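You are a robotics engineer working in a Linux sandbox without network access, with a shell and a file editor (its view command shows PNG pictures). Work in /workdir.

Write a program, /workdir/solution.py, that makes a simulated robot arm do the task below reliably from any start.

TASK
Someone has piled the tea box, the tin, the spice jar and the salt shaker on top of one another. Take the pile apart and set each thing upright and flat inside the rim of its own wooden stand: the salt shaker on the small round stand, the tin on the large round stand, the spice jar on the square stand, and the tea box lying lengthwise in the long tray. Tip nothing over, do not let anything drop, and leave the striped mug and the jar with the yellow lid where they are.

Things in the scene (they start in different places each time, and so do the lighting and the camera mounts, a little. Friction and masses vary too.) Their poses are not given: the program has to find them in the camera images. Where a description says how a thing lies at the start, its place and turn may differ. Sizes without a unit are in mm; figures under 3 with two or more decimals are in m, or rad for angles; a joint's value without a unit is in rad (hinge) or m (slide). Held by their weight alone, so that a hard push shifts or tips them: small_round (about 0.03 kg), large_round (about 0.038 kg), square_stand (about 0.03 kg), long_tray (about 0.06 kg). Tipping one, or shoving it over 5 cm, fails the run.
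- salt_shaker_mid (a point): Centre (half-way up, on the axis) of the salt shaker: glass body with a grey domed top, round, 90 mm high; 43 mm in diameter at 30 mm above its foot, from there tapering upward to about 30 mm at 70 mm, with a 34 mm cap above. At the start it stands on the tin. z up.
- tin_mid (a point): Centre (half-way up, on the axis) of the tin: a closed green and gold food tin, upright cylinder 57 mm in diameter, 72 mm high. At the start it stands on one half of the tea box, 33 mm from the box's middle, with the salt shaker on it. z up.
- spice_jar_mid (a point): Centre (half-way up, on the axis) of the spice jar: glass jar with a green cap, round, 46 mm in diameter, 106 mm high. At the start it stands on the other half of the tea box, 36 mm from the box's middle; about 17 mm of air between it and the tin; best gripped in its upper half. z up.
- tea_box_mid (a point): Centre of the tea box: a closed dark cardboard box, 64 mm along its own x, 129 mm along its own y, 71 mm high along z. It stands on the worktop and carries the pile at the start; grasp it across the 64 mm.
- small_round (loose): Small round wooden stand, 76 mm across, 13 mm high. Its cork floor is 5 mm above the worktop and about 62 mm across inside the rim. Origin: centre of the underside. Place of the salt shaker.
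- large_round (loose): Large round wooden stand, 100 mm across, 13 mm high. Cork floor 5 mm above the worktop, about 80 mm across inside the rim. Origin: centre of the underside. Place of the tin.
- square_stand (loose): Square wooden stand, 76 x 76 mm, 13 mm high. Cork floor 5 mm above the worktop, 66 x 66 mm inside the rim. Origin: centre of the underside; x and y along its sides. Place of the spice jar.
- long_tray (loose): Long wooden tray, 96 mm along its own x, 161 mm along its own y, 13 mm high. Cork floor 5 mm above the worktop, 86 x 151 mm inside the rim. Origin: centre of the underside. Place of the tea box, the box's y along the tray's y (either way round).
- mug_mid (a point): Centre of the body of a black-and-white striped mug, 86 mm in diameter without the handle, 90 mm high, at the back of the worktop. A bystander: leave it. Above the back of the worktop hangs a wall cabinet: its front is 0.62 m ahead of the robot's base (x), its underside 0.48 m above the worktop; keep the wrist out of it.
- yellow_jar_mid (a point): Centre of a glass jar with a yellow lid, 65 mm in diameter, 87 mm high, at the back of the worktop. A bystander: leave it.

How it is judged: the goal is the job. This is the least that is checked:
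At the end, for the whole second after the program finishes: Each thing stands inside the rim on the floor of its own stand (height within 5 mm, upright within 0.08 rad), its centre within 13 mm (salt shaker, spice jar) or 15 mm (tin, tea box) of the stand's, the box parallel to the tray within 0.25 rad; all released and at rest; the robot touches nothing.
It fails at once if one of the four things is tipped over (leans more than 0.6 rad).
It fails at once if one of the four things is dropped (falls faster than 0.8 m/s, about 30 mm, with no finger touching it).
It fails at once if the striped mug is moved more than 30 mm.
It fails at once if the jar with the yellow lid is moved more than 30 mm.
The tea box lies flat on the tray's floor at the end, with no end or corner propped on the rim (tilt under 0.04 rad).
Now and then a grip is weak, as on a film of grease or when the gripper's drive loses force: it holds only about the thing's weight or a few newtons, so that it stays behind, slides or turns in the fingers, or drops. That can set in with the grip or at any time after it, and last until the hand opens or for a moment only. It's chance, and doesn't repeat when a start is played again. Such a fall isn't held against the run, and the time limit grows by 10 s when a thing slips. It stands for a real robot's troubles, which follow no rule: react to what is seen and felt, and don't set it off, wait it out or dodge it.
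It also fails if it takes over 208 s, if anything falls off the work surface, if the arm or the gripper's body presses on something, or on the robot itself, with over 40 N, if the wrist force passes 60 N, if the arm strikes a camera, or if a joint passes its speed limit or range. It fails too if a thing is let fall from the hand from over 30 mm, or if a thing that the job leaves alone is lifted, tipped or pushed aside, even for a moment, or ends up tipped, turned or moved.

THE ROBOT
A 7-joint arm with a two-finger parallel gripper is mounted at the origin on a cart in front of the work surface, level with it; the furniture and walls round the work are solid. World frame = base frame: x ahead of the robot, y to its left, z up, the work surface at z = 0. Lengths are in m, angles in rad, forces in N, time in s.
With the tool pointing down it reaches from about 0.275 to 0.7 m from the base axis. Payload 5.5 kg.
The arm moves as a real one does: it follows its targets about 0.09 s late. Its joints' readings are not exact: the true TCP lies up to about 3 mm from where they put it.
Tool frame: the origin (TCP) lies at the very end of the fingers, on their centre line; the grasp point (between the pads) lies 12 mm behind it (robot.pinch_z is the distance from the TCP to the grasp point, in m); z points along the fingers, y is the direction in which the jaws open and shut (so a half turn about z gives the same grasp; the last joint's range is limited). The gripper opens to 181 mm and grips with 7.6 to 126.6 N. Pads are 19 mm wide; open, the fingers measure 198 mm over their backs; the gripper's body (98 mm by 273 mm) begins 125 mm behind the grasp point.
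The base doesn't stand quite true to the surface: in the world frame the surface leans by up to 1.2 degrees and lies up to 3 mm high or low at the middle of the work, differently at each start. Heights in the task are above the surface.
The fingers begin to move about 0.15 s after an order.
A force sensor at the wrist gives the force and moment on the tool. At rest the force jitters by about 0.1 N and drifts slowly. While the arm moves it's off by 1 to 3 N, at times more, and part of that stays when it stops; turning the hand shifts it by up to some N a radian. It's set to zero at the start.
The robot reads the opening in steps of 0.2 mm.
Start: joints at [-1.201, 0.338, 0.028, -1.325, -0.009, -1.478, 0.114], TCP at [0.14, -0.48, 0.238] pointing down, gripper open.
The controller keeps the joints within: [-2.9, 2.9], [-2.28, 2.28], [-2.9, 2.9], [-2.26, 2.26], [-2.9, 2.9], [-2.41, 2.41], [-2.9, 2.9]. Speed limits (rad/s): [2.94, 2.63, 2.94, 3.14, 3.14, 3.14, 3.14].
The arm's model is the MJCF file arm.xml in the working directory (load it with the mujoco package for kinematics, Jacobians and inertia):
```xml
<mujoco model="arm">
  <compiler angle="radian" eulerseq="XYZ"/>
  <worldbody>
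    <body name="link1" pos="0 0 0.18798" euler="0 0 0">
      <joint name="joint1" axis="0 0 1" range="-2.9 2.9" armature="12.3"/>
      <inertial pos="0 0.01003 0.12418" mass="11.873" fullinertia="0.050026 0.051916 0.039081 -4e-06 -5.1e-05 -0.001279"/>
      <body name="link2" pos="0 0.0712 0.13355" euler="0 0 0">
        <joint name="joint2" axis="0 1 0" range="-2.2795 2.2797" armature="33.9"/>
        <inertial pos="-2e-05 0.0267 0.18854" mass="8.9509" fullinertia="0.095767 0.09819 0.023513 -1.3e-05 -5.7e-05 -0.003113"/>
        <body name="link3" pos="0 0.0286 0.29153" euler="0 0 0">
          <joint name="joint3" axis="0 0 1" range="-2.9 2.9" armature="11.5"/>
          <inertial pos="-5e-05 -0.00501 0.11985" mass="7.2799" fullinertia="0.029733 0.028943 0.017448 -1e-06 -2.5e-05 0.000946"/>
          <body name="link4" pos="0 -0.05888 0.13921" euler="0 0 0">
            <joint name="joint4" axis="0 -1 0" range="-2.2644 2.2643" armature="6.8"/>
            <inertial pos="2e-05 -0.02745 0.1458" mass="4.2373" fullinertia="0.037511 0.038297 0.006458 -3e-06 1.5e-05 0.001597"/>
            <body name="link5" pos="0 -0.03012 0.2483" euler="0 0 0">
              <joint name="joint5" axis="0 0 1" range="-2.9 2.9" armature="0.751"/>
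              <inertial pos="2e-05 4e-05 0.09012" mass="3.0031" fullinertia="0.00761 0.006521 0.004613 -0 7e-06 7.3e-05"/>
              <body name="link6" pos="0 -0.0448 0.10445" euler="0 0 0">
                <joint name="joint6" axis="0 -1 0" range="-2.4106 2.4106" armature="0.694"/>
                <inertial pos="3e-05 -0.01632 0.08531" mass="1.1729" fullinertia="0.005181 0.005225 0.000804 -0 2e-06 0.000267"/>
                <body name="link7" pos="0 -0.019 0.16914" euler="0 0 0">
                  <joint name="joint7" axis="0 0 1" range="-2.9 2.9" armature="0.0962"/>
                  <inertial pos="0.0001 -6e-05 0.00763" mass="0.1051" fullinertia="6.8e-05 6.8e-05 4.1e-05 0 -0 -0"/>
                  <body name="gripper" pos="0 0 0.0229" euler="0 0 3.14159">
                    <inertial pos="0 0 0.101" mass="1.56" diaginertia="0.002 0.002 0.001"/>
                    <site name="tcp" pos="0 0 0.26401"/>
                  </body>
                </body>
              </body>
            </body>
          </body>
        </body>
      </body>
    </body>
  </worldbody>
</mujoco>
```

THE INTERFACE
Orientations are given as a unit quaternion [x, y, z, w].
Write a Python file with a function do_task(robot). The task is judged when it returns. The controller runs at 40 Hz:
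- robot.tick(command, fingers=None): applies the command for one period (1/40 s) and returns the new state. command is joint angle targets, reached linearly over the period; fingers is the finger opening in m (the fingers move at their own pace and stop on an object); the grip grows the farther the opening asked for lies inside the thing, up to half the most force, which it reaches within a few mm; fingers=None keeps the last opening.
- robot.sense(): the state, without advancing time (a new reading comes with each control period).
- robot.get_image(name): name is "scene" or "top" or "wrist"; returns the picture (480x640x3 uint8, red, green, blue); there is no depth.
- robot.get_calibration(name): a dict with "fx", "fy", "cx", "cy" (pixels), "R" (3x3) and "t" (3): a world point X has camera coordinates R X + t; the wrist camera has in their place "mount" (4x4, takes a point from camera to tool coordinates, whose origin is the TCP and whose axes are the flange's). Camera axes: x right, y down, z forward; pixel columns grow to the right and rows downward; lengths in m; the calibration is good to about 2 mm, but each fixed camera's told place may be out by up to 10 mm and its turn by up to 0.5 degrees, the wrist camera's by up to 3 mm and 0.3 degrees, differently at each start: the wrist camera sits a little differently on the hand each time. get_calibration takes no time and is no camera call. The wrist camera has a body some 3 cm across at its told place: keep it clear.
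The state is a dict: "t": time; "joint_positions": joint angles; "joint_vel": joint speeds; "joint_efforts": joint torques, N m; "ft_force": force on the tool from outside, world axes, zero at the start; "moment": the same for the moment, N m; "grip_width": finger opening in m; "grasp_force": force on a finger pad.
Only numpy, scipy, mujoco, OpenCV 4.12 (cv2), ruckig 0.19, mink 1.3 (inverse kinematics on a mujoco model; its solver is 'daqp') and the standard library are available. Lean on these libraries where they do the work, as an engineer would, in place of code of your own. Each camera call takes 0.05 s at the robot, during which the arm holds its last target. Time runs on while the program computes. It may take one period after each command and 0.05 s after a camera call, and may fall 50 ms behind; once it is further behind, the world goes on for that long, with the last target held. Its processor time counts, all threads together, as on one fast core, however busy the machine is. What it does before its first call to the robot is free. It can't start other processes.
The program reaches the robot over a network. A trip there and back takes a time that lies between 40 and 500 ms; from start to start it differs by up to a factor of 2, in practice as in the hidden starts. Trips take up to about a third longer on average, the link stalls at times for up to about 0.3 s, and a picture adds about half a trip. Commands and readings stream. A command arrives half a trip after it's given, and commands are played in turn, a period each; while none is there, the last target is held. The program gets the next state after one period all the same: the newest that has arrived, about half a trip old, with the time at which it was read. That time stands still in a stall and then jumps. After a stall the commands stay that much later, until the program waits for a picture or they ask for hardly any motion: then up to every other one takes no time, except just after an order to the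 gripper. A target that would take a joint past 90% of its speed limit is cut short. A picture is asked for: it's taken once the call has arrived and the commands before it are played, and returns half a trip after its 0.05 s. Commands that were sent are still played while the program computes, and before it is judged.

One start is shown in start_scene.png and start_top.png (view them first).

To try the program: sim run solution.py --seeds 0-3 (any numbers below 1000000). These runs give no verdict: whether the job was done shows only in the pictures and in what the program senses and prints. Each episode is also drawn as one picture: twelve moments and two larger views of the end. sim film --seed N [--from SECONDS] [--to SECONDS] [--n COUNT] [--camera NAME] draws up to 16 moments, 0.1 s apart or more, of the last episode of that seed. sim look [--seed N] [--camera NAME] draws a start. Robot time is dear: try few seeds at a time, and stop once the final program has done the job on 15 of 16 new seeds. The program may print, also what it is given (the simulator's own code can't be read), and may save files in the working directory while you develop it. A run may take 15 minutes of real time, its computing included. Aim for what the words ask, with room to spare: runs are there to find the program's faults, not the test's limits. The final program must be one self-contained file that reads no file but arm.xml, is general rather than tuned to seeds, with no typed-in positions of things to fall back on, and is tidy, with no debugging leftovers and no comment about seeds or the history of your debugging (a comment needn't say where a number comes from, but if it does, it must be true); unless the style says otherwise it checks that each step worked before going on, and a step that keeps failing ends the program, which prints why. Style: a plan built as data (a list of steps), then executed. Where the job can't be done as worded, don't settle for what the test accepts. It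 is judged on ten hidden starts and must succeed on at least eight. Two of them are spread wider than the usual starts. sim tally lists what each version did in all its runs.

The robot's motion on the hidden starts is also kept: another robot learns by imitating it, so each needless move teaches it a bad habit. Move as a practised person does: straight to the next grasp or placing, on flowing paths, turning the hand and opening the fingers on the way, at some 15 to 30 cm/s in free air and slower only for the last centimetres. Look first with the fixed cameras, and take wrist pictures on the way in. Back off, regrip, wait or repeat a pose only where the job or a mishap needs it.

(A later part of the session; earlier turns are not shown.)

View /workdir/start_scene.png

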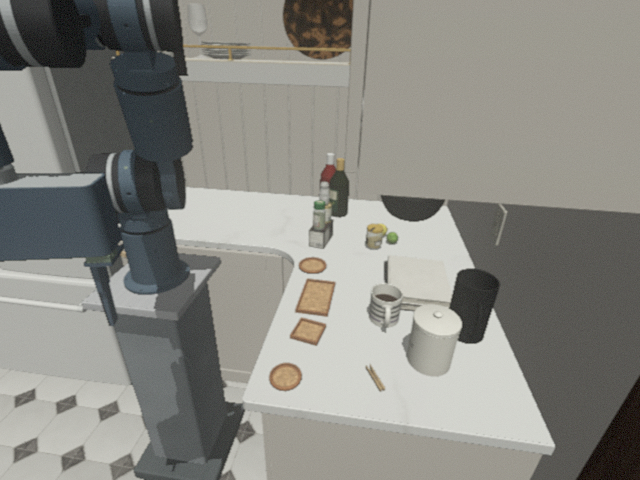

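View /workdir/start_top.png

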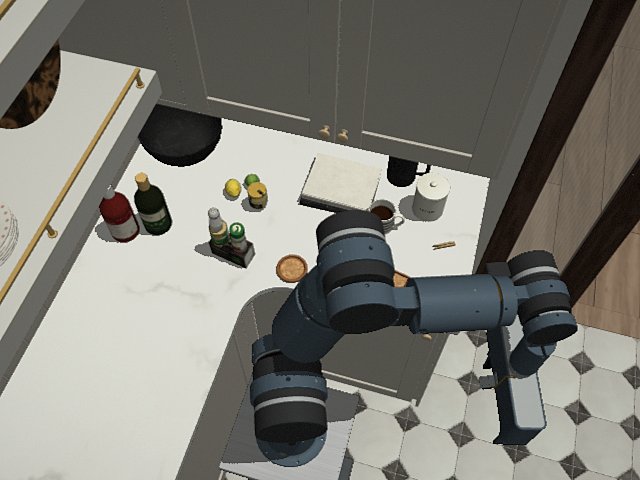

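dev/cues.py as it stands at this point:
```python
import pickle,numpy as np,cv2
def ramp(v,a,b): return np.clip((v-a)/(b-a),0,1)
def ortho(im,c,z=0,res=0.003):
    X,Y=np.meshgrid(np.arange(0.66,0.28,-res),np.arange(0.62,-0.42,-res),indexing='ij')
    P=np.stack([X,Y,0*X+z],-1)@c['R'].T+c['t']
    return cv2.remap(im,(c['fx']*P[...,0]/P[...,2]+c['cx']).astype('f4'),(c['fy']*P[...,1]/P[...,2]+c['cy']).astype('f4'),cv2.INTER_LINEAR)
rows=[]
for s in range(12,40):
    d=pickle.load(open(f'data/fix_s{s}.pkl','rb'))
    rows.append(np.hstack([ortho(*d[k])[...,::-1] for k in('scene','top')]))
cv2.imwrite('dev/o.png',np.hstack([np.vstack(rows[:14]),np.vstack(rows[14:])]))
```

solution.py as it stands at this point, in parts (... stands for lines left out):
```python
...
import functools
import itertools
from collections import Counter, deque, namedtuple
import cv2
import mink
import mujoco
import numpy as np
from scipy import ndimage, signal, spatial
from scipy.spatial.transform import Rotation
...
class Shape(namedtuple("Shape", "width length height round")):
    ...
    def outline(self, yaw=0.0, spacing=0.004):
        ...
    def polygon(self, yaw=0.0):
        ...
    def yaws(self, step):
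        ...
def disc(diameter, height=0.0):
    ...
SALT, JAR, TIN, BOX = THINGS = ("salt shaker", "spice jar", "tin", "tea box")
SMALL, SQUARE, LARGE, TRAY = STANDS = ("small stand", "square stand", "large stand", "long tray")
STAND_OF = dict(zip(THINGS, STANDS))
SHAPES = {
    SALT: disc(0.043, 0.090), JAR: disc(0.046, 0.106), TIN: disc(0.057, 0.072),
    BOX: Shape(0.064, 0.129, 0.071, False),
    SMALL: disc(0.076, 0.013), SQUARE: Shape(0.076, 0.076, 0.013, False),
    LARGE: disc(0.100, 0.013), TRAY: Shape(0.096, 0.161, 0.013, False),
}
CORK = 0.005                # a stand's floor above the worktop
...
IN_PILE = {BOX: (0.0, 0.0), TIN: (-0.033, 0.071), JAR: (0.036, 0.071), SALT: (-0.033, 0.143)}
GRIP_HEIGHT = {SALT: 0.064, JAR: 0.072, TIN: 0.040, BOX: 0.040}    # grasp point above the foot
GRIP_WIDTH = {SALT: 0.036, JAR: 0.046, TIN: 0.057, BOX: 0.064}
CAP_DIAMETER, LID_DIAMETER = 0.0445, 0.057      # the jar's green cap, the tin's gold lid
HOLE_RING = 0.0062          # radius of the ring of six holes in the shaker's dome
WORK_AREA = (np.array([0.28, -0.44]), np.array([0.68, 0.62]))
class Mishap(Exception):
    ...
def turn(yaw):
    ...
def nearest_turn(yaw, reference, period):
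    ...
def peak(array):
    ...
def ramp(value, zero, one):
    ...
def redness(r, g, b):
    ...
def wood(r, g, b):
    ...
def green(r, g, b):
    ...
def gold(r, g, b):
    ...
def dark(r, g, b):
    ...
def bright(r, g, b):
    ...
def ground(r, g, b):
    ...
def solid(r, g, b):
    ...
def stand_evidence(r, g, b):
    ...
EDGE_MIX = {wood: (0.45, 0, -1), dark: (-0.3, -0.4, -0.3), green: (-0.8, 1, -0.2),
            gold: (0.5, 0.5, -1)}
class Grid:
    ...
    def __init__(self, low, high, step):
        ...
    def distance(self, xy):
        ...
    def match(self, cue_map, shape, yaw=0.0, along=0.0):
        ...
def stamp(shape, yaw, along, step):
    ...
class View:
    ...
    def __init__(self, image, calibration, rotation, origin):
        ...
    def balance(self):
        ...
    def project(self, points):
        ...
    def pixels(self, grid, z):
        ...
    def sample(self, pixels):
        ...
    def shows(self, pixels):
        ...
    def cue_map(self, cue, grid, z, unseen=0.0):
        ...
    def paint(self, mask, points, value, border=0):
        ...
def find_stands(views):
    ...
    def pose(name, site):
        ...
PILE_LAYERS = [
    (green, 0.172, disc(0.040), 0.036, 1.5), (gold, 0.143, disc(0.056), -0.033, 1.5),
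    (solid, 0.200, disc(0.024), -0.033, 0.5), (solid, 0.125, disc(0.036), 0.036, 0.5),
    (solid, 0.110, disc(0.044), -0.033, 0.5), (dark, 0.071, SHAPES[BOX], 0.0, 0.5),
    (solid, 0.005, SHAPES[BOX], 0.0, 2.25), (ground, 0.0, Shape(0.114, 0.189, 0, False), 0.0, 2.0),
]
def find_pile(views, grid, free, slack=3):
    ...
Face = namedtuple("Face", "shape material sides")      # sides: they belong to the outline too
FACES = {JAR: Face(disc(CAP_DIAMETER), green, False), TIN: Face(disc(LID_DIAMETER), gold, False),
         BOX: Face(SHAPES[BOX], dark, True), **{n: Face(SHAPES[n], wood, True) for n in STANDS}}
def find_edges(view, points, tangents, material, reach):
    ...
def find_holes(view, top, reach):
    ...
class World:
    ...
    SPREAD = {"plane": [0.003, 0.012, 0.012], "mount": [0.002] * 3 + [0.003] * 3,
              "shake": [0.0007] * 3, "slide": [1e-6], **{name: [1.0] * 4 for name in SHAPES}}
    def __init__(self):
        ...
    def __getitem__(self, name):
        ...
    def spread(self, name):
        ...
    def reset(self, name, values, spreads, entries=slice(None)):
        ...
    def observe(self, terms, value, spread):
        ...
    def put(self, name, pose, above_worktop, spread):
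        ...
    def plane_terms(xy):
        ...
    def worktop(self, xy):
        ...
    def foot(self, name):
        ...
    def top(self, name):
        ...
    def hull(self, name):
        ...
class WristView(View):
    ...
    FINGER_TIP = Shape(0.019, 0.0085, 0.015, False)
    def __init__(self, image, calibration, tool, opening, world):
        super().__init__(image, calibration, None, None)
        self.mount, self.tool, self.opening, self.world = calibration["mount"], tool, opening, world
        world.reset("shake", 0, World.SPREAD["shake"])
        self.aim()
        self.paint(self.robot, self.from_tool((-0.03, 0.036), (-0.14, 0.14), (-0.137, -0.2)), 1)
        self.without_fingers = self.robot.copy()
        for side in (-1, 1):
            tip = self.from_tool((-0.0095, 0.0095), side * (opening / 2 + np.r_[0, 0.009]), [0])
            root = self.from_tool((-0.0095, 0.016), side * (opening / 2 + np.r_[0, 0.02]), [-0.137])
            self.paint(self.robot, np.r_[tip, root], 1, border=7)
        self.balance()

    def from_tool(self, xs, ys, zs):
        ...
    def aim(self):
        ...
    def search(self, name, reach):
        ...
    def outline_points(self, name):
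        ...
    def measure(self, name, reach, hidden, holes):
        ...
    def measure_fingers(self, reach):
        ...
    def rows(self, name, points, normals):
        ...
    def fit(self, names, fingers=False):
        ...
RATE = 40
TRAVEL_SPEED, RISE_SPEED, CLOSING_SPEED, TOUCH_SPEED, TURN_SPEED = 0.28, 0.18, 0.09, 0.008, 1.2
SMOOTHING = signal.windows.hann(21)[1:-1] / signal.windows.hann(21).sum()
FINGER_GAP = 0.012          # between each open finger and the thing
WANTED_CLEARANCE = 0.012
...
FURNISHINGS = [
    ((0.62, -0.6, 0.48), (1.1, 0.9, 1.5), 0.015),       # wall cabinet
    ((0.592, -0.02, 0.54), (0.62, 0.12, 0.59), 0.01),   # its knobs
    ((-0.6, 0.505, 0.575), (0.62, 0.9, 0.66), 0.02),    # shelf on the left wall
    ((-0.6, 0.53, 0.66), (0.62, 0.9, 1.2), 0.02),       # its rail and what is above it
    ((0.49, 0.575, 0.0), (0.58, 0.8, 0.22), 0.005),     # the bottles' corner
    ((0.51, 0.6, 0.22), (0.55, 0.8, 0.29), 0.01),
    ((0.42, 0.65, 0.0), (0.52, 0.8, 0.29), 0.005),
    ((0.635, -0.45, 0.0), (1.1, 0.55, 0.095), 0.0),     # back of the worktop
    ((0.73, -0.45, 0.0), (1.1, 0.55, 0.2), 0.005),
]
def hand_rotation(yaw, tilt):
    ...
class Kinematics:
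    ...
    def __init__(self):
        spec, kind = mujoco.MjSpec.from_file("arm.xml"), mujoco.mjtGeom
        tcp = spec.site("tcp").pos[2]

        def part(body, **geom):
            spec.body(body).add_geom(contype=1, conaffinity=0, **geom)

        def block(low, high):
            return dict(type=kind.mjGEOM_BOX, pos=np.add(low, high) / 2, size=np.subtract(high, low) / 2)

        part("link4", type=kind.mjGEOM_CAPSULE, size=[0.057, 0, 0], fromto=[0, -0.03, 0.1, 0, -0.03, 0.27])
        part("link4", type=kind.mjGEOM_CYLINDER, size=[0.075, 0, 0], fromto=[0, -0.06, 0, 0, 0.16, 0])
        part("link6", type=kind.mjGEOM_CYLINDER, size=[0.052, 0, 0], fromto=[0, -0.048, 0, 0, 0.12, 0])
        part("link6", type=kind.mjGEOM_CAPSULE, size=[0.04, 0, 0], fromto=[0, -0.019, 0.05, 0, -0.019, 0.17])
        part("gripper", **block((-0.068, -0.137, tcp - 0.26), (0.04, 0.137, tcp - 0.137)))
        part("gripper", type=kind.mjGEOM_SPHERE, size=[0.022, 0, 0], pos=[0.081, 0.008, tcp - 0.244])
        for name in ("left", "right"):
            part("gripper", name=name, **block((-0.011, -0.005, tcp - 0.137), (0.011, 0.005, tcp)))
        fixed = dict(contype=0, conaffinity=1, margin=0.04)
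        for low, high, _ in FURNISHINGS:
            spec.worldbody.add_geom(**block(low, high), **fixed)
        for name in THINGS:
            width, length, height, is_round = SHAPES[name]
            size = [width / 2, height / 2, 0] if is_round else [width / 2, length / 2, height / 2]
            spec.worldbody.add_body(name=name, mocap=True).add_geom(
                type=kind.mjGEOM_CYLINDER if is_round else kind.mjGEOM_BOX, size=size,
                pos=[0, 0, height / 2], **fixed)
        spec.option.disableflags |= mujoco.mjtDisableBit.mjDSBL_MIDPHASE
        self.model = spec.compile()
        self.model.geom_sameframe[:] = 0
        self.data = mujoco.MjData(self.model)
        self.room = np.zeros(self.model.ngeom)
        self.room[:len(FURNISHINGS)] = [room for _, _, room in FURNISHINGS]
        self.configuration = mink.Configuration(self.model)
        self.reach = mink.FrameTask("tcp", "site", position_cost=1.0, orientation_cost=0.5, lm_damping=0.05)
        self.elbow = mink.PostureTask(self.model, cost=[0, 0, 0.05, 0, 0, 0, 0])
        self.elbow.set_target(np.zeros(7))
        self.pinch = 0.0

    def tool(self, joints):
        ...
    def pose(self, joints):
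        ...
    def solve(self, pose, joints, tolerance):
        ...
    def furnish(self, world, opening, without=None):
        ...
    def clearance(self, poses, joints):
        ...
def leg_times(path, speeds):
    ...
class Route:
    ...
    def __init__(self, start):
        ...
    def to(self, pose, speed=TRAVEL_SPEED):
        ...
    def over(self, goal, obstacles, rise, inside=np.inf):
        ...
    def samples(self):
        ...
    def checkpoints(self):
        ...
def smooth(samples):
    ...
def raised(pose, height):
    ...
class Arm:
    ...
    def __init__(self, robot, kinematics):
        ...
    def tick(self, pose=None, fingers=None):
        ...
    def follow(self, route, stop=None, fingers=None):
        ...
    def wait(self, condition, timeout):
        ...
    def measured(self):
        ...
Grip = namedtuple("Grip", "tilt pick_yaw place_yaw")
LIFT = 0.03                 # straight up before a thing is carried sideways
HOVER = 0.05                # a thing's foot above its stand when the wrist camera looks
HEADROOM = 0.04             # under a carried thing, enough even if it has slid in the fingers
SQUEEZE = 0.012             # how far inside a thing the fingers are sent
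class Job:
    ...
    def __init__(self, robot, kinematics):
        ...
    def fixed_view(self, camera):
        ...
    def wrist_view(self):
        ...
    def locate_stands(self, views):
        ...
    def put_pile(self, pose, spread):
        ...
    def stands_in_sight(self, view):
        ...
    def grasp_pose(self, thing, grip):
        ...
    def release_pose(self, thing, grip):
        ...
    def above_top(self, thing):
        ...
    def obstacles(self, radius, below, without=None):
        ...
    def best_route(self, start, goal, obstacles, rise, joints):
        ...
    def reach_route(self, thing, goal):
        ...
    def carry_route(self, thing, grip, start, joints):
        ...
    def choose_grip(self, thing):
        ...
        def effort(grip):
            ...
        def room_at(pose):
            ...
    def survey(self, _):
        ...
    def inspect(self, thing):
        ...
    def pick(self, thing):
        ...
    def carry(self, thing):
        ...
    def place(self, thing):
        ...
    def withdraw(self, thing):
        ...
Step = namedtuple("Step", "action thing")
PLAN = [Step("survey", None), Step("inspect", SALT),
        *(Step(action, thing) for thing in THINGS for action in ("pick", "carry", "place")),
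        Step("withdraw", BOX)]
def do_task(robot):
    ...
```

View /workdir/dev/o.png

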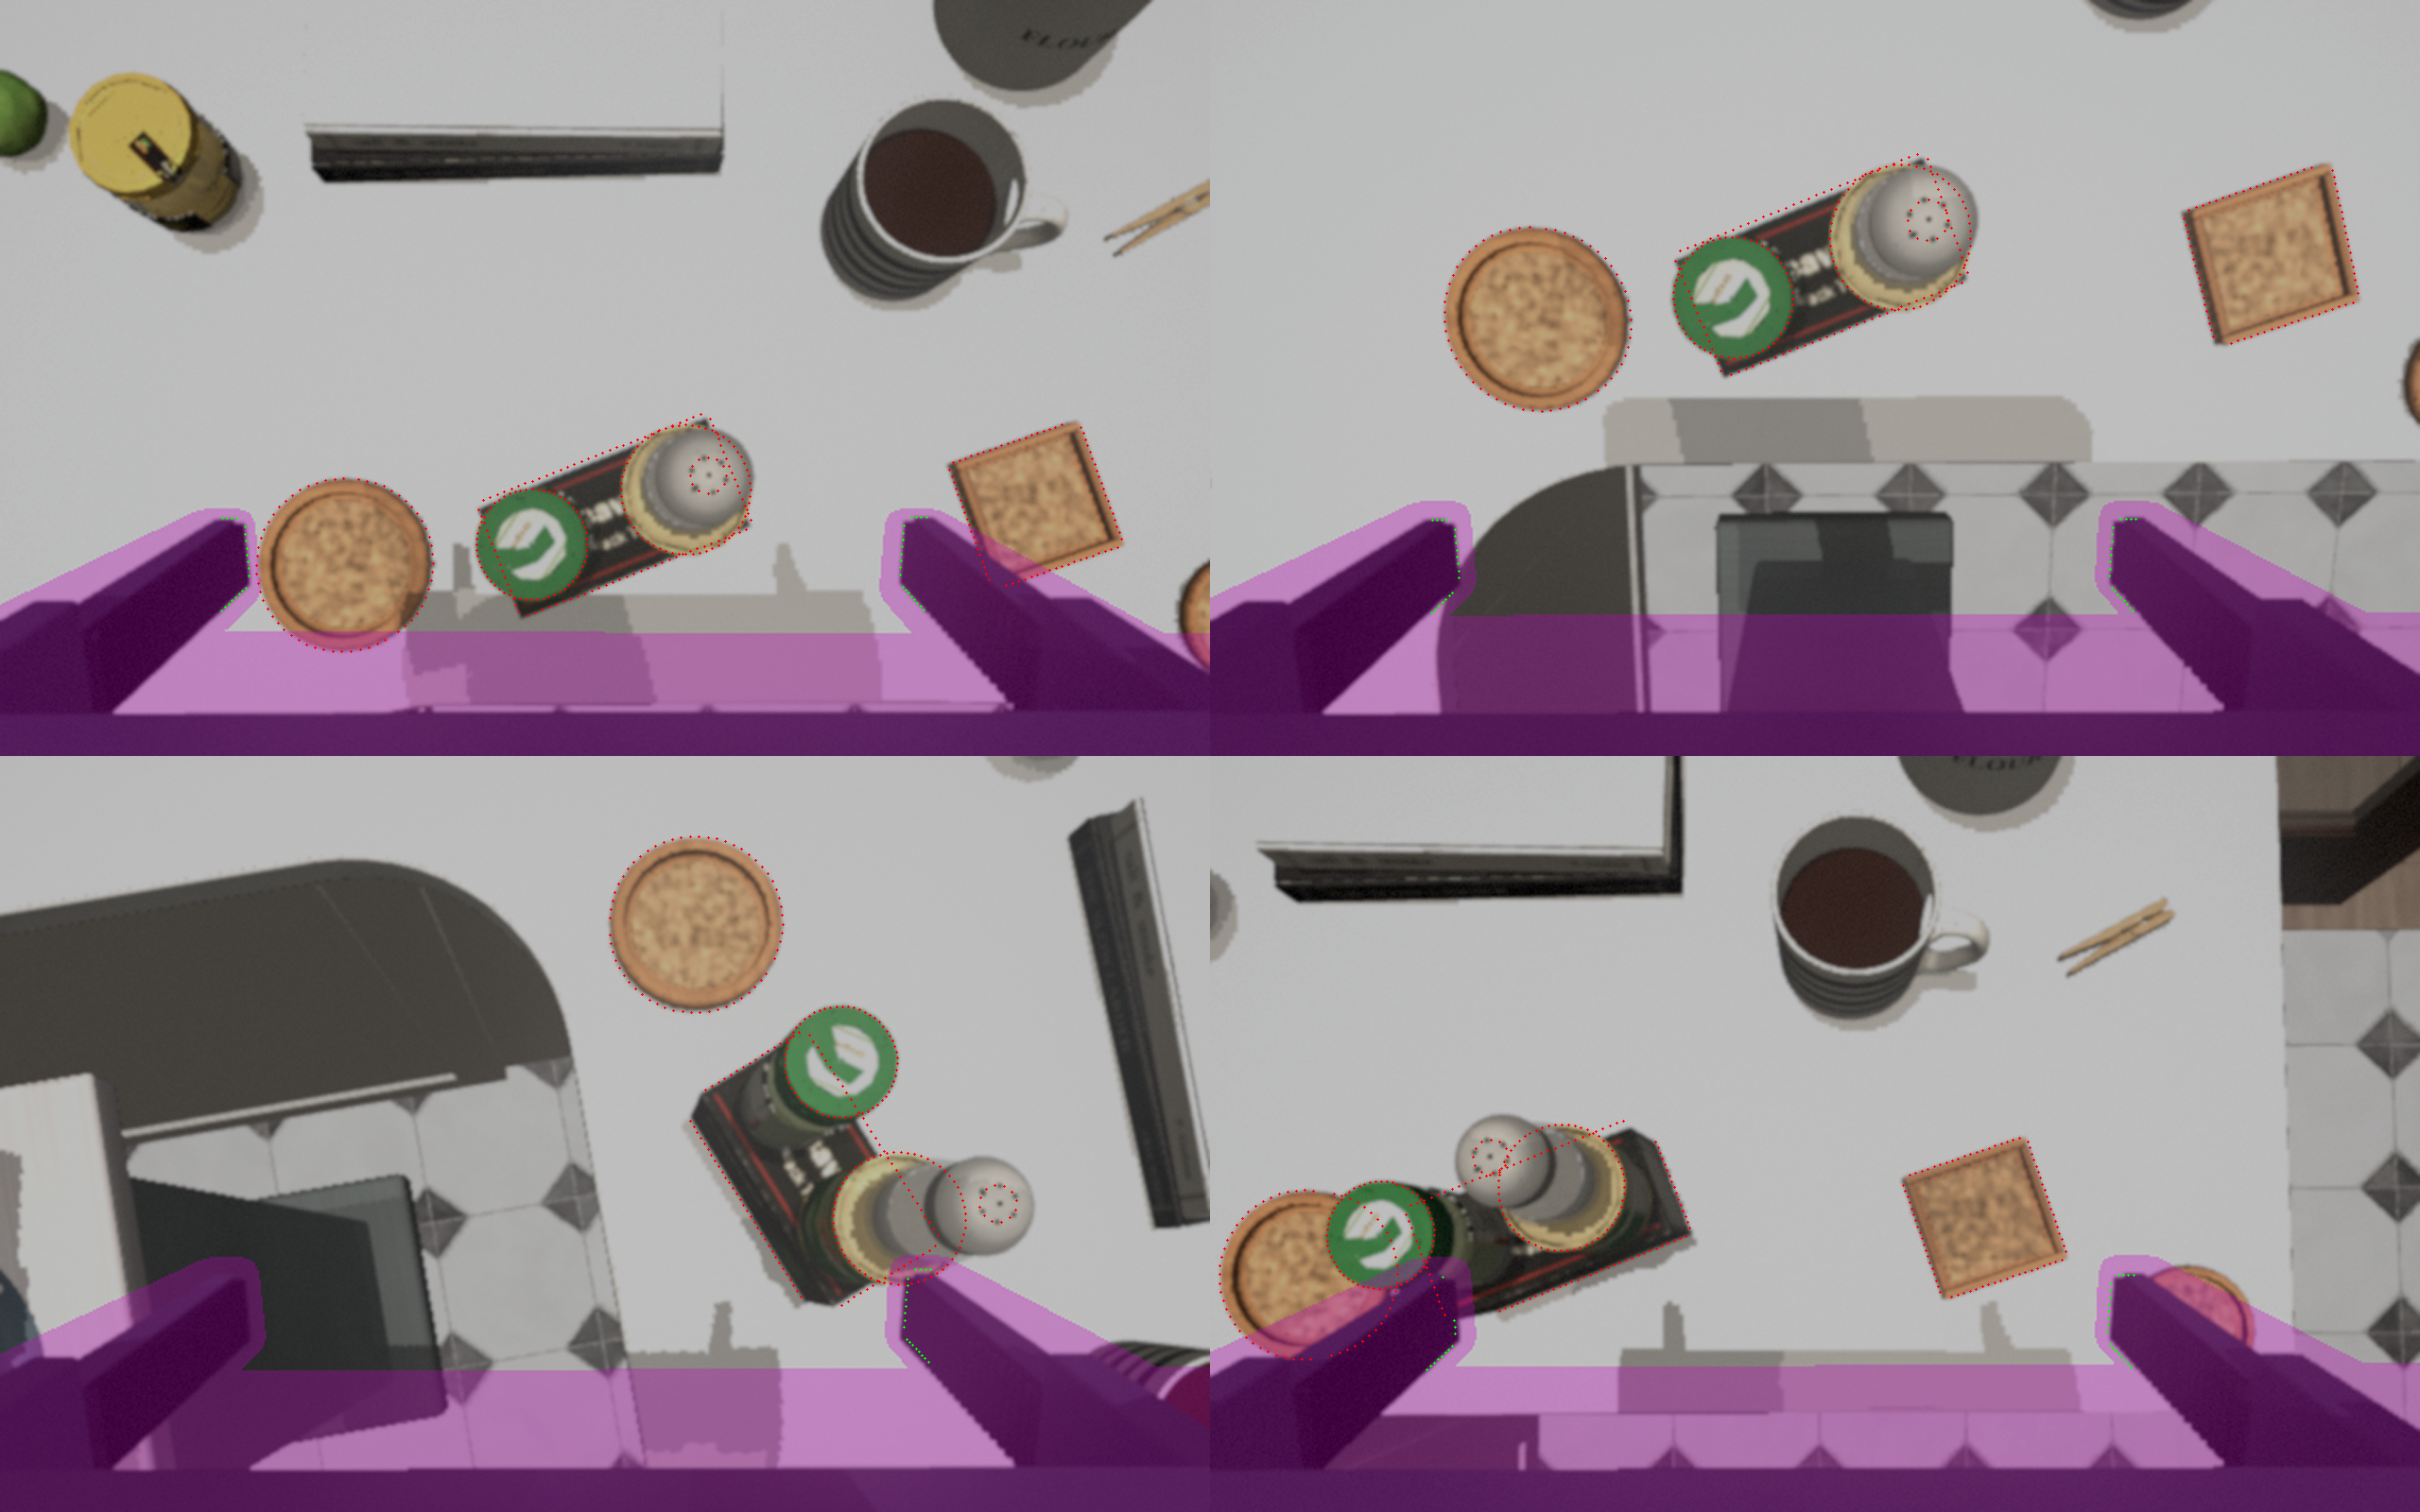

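```bash
cd /workdir; sed -i 's/self.from_tool((-0.03, 0.036)/self.from_tool((-0.03, 0.028)/; s/block((-0.068, -0.137, tcp - 0.26), (0.04, 0.137, tcp - 0.137))/block((-0.074, -0.137, tcp - 0.26), (0.03, 0.137, tcp - 0.137))/' solution.py
cat > dev/t3.py <<'E'
import sys,pickle,time; sys.path.insert(0,'.')
from solution import *
np.set_printoptions(precision=3,suppress=True,linewidth=200)
class Fake:
    pinch_z=.0115
    def __init__(s,d): s.d=d; s.q=np.array([-1.201, 0.338, 0.028, -1.325, -0.009, -1.478, 0.114]); s.n=0; s.v=0
    def sense(s): return dict(joint_positions=s.q,grip_width=.18)
    def tick(s,q,f=None): s.v=max(s.v,np.abs(q-s.q).max()*40); s.q=q.copy(); s.n+=1; return s.sense()
    def get_image(s,c): return s.d[c][0]
    def get_calibration(s,c): return s.d[c][1]
K=Kinematics()
for s in range(int(sys.argv[1]),int(sys.argv[2])):
    r=Fake(pickle.load(open(f'data/fix_s{s}.pkl','rb'))); j=Job(r,K); t0=time.process_time(); j.survey(None); W=j.world
    out='%d %.2f %s %s'%(s,time.process_time()-t0,j.stands_certain,W[BOX][[0,1,3]])
    try:
      for th in THINGS:
        t0=time.process_time(); g=j.choose_grip(th); t1=time.process_time()-t0; gp=j.grasp_pose(th,g)
        room,rt,_=j.reach_route(th,raised(gp,j.above_top(th))); j.arm.follow(rt.to(gp)); j.arm.opening=GRIP_WIDTH[th]+.024
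        rt=j.carry_route(th,g,gp,j.arm.joints)[1]; j.arm.follow(rt.to(j.release_pose(th,g)))
        W.mean[W.index[th]]=W[STAND_OF[th]]+[0,0,CORK,0]
        out+=' | %.2fs t%.2f %4.1f %4.1f r%3.0f/%3.0f'%(t1,*g,j.room*1e3,room*1e3)
    except Mishap as e: out+=str(e)
    print(out,'v%.1f T%.0f'%(r.v,r.n/40))
E
export OMP_NUM_THREADS=1; for i in 0 1 2 3; do python dev/t3.py ${i}0 $((i+1))0 > dev/l$i.txt 2>&1 & done; wait; cat dev/l[0-3].txt
```

```text
0 0.26 True [0.544 0.104 0.   ] | 0.03s t0.25 -0.4 -0.4 r 12/ 12 | 0.17s t0.40 -1.2 -0.4 r 12/ 12 | 0.01s t0.25 -0.4 -0.4 r 12/ 12there is no room to move the tea box v1.7 T14
1 0.28 True [ 0.56  -0.088  3.534] | 0.01s t0.25 -0.0 -0.0 r 12/ 12 | 0.68s t0.40 -0.4 -0.4 r  8/ 12 | 0.02s t0.25 -0.4 -0.4 r 12/ 12 | 0.03s t0.30  0.4 -0.0 r 12/ 12 v2.2 T20
2 0.29 True [ 0.56  -0.016  3.142] | 0.08s t0.40 -0.4 -0.4 r 12/ 12 | 0.11s t0.40 -1.2 -1.2 r 12/ 12 | 0.05s t0.40 -1.2 -1.2 r 12/ 12 | 0.02s t0.15  0.0 -0.0 r 12/ 12 v1.8 T19
3 0.27 True [ 0.576 -0.072  0.   ] | 0.04s t0.40 -0.0 -0.0 r 12/ 12 | 1.28s t0.40 -0.0 -0.0 r -4/ 12 | 0.01s t0.25 -0.0 -0.0 r 12/ 12 | 0.06s t0.30  0.0 -0.3 r 12/ 12 v1.1 T19
4 0.31 True [0.52  0.032 0.393] | 0.02s t0.25 -0.0 -0.0 r 12/ 12 | 0.15s t0.25 -0.8 -0.8 r 12/ 12 | 0.02s t0.25 -0.8 -0.8 r 12/ 12there is no room to move the tea box v1.6 T14
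5 0.24 True [ 0.568 -0.072  0.   ] | 0.09s t0.40 -0.0 -0.0 r 12/ 12 | 0.44s t0.40  0.8  0.8 r  7/ 12 | 0.01s t0.25  0.8  0.8 r 12/ 12there is no room to move the tea box v2.4 T14
6 0.23 True [0.568 0.4   0.   ] | 0.12s t0.40  0.4  0.4 r 12/ 12 | 0.31s t0.40  0.8  0.8 r  7/ 11 | 0.02s t0.25  0.8  0.8 r 12/ 12 | 0.04s t0.30  0.0 -0.0 r 12/ 12 v1.5 T26
7 0.32 True [ 0.472 -0.024  0.   ] | 0.04s t0.25 -0.4 -0.4 r 12/ 12 | 0.12s t0.25 -1.2 -1.2 r 12/ 12 | 0.02s t0.25 -1.2 -1.2 r 12/ 12 | 0.02s t0.15  0.0  0.3 r 12/ 12 v1.1 T19
8 0.32 True [0.544 0.368 0.393] | 0.10s t0.40 -0.0 -0.0 r 12/ 12 | 0.27s t0.40  1.2  0.8 r  9/ 12 | 0.01s t0.25  0.8  0.8 r 12/ 12 | 0.02s t0.15  0.4 -0.0 r 11/ 11 v1.6 T24
9 0.31 True [0.408 0.384 2.749] | 0.12s t0.25  0.8  0.8 r 12/ 12 | 0.02s t0.25  0.8  0.8 r 12/ 12 | 0.02s t0.25  0.8  0.8 r 12/ 12 | 0.20s t0.30  2.7 -0.3 r 12/ 12 v1.7 T24
10 0.41 True [0.536 0.4   3.142] | 0.22s t0.40  0.8  0.8 r 10/ 10 | 0.12s t0.40  1.2  0.8 r 12/ 11 | 0.09s t0.40  0.8  0.8 r 12/ 12there is no room to move the tea box v1.3 T18
11 0.34 True [0.36  0.376 3.534] | 0.05s t0.25  0.4  0.4 r 12/ 12 | 0.36s t0.40  1.6  0.8 r 12/ 12 | 0.02s t0.25  0.8  0.8 r 12/ 12 | 0.02s t0.15  0.4 -0.3 r 12/ 12 v1.6 T24
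12 0.34 True [ 0.512 -0.04   3.142] | 0.02s t0.25 -0.0 -0.0 r 12/ 12 | 0.13s t0.40 -1.2 -1.2 r 12/ 12 | 0.02s t0.25 -1.2 -1.2 r 12/ 12 | 0.03s t0.30  0.0 -0.3 r 12/ 12 v1.3 T18
13 0.34 True [0.536 0.4   0.   ] | 0.07s t0.25  0.4  0.4 r 12/ 12 | 0.75s t0.40  0.8  0.8 r  8/ 12 | 0.02s t0.25  0.8  0.8 r 12/ 12 | 0.04s t0.30  0.0  0.0 r 12/ 12 v1.5 T25
14 0.34 True [0.512 0.464 0.393] | 0.27s t0.40  0.8  0.8 r 12/ 12 | 0.41s t0.40  1.2  1.2 r  9/ 11 | 0.02s t0.25  1.2  1.2 r 12/ 12 | 0.10s t0.60  0.4 -0.3 r  6/ 12 v3.0 T26
15 0.32 True [0.4   0.336 0.   ] | 0.02s t0.25 -0.0 -0.0 r 12/ 12 | 0.14s t0.25  1.2  1.2 r 12/ 12 | 0.09s t0.25  0.8  0.8 r 12/ 12 | 0.02s t0.15  0.0 -0.0 r 12/ 12 v1.7 T23
16 0.26 True [0.504 0.024 0.393] | 0.02s t0.25 -0.0 -0.0 r 12/ 12 | 0.13s t0.25 -0.8 -0.8 r 12/ 12 | 0.01s t0.25 -0.8 -0.8 r 12/ 12 | 0.03s t0.30  0.4 -0.3 r 12/ 12 v2.6 T19
17 0.36 True [0.48  0.376 2.749] | 0.14s t0.25  0.8  0.8 r 12/ 12 | 0.02s t0.25  0.8  0.8 r 12/ 12 | 0.02s t0.25  0.8  0.8 r 12/ 12 | 0.02s t0.30 -0.4  0.0 r 12/ 12 v2.5 T25
18 0.34 True [ 0.488 -0.088  3.142] | 0.36s t0.40  0.4  0.8 r  9/ 12 | 0.12s t0.40  1.2  1.2 r 12/-205 | 0.03s t0.25  0.8  0.8 r 12/ 12 | 0.03s t0.30  0.0  0.0 r 10/ 12 v1.9 T19
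19 0.31 True [ 0.488 -0.024  5.89 ] | 0.02s t0.25 -0.0 -0.0 r 12/ 12 | 0.11s t0.25  0.8  0.8 r 12/ 12 | 0.01s t0.25  0.8  0.8 r 12/ 12 | 0.07s t0.30 -0.4  0.0 r  6/ 12 v2.7 T19
20 0.34 True [0.512 0.408 2.749] | 0.22s t0.40  0.8  0.8 r 12/ 12 | 0.01s t0.25  0.8  0.8 r 12/ 12 | 0.09s t0.40  0.8  0.8 r 12/ 12there is no room to move the tea box v1.1 T19
21 0.29 True [0.408 0.472 0.   ] | 0.12s t0.40  0.4  0.4 r 12/ 12 | 0.23s t0.40  1.6  1.2 r 11/ 12 | 0.02s t0.25  1.2  1.2 r 12/ 12there is no room to move the tea box v1.4 T21
22 0.30 True [ 0.496 -0.088  0.   ] | 0.02s t0.25 -0.0 -0.0 r 12/ 12 | 0.13s t0.40  1.2  1.2 r 12/ 12 | 0.09s t0.25  0.8  0.8 r 12/ 12 | 0.06s t0.30  0.0  0.3 r  9/ 12 v1.3 T19
23 0.24 True [0.552 0.28  2.749] | 0.10s t0.40 -0.0 -0.0 r 12/ 12 | 0.11s t0.40  1.2  1.2 r 12/ 12 | 0.03s t0.25  0.8  0.8 r 12/ 12 | 0.01s t0.15 -0.4 -0.0 r 12/ 12 v1.7 T23
24 0.29 True [ 0.496 -0.096  5.89 ] | 0.01s t0.25 -0.0 -0.0 r 12/ 12 | 0.10s t0.25  0.8  0.8 r 12/ 12 | 0.01s t0.25  0.8  0.8 r 12/ 12there is no room to move the tea box v1.1 T14
25 0.27 True [0.488 0.432 0.   ] | 0.11s t0.25  0.8  0.8 r 12/ 12 | 0.10s t0.40  1.2  1.2 r 12/ 12 | 0.01s t0.25  1.2  1.2 r 12/ 12 | 0.08s t0.30  0.0 -0.0 r  5/  8 v2.3 T24
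26 0.23 True [0.56  0.272 0.   ] | 0.10s t0.40 -0.0 -0.0 r 12/ 12 | 0.55s t0.40  0.8  0.8 r  8/-157 | 0.02s t0.25  0.8  0.8 r 12/ 12 | 0.02s t0.15  0.0 -0.3 r 12/ 12 v1.2 T24
27 0.28 True [0.56  0.088 0.   ] | 0.08s t0.40 -0.0 -0.0 r 12/ 12 | 0.72s t0.40  0.8  0.8 r  8/ 12 | 0.02s t0.25  0.8  0.8 r 12/ 12 | 0.09s t0.15  0.0 -0.0 r -1/ 12 v2.9 T20
28 0.30 True [0.432 0.36  5.89 ] | 0.02s t0.25 -0.0 -0.0 r 12/ 12 | 0.12s t0.25  0.8  0.8 r 12/ 12 | 0.08s t0.25  0.4  0.4 r 12/ 12 | 0.06s t0.30 -0.4  0.3 r 12/ 12 v1.6 T24
29 0.32 True [ 0.552 -0.064  5.89 ] | 0.03s t0.25 -0.0 -0.0 r 12/ 12 | 0.44s t0.40  0.4  0.4 r  8/ 12 | 0.01s t0.25  0.4  0.4 r 12/ 12 | 0.03s t0.30 -0.4  0.3 r 12/ 12 v2.6 T19
30 0.35 True [0.392 0.384 3.534] | 0.09s t0.25  0.8  0.8 r 12/ 12 | 0.13s t0.25  1.6  1.2 r 12/ 12 | 0.02s t0.25  0.8  0.8 r 12/ 12 | 0.01s t0.15  0.4 -0.3 r 12/ 12 v1.2 T26
31 0.34 True [0.552 0.    0.393] | 0.17s t0.40 -0.4 -0.4 r 12/ 12 | 0.14s t0.40 -1.2 -1.2 r 12/ 11 | 0.05s t0.25 -0.8 -0.8 r 12/ 12there is no room to move the tea box v1.1 T14
32 0.29 True [0.504 0.112 0.   ] | 0.02s t0.25 -0.0 -0.0 r 12/ 12 | 1.00s t0.25  0.8  0.8 r  9/ 12 | 0.01s t0.25  0.8  0.8 r 12/ 12 | 0.06s t0.30  0.0  0.0 r  5/ 12 v1.3 T19
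33 0.29 True [ 0.56 -0.04  0.  ] | 0.10s t0.40 -0.0 -0.0 r 12/ 12 | 0.54s t0.40  0.8  0.8 r  8/-158 | 0.02s t0.25  0.8  0.8 r 12/ 12 | 0.11s t0.45  0.0  0.0 r  2/ 12 v1.1 T20
34 0.35 True [ 0.488 -0.008  0.   ] | 0.02s t0.25 -0.0 -0.0 r 12/ 12 | 0.23s t0.40 -1.2 -1.2 r 12/ 12 | 0.02s t0.25 -1.2 -1.2 r 12/ 12 | 0.11s t0.30  0.0  0.0 r -1/ 12 v2.5 T20
35 0.35 True [ 0.528 -0.072  0.   ] | 0.02s t0.25 -0.0 -0.0 r 12/ 12 | 0.13s t0.40  1.2  1.2 r 12/ 11 | 0.02s t0.25  1.2  1.2 r 12/ 12 | 0.10s t0.15  0.0  0.3 r  5/ 12 v2.1 T19
36 0.32 True [0.416 0.432 3.534] | 0.19s t0.40  0.8  0.8 r 12/ 12 | 0.10s t0.25  1.6  1.6 r 12/ 12 | 0.10s t0.40  0.8  0.8 r 12/ 12 | 0.02s t0.30  0.4  0.3 r 12/ 12 v2.6 T25
37 0.28 True [ 0.528 -0.016  0.393] | 0.01s t0.25 -0.0 -0.0 r 12/ 12 | 0.23s t0.25 -0.8 -0.0 r 12/ 12 | 0.02s t0.25 -0.0 -0.0 r 12/ 12there is no room to move the tea box v2.2 T14
38 0.34 True [0.544 0.384 0.393] | 0.25s t0.40  0.4  0.4 r 12/ 12 | 0.31s t0.40  1.2  1.2 r  9/ 11 | 0.02s t0.25  1.2  1.2 r 12/ 12 | 0.13s t0.30  0.4 -0.0 r  7/ 12 v2.3 T24
39 0.29 True [ 0.576 -0.008  3.142] | 0.05s t0.40 -0.0 -0.0 r 12/ 12 | 0.20s t0.40 -1.2 -1.2 r  9/ 12 | 0.04s t0.25 -0.8 -0.8 r 12/ 12 | 0.01s t0.15  0.0 -0.0 r 12/ 12 v2.7 T19
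```

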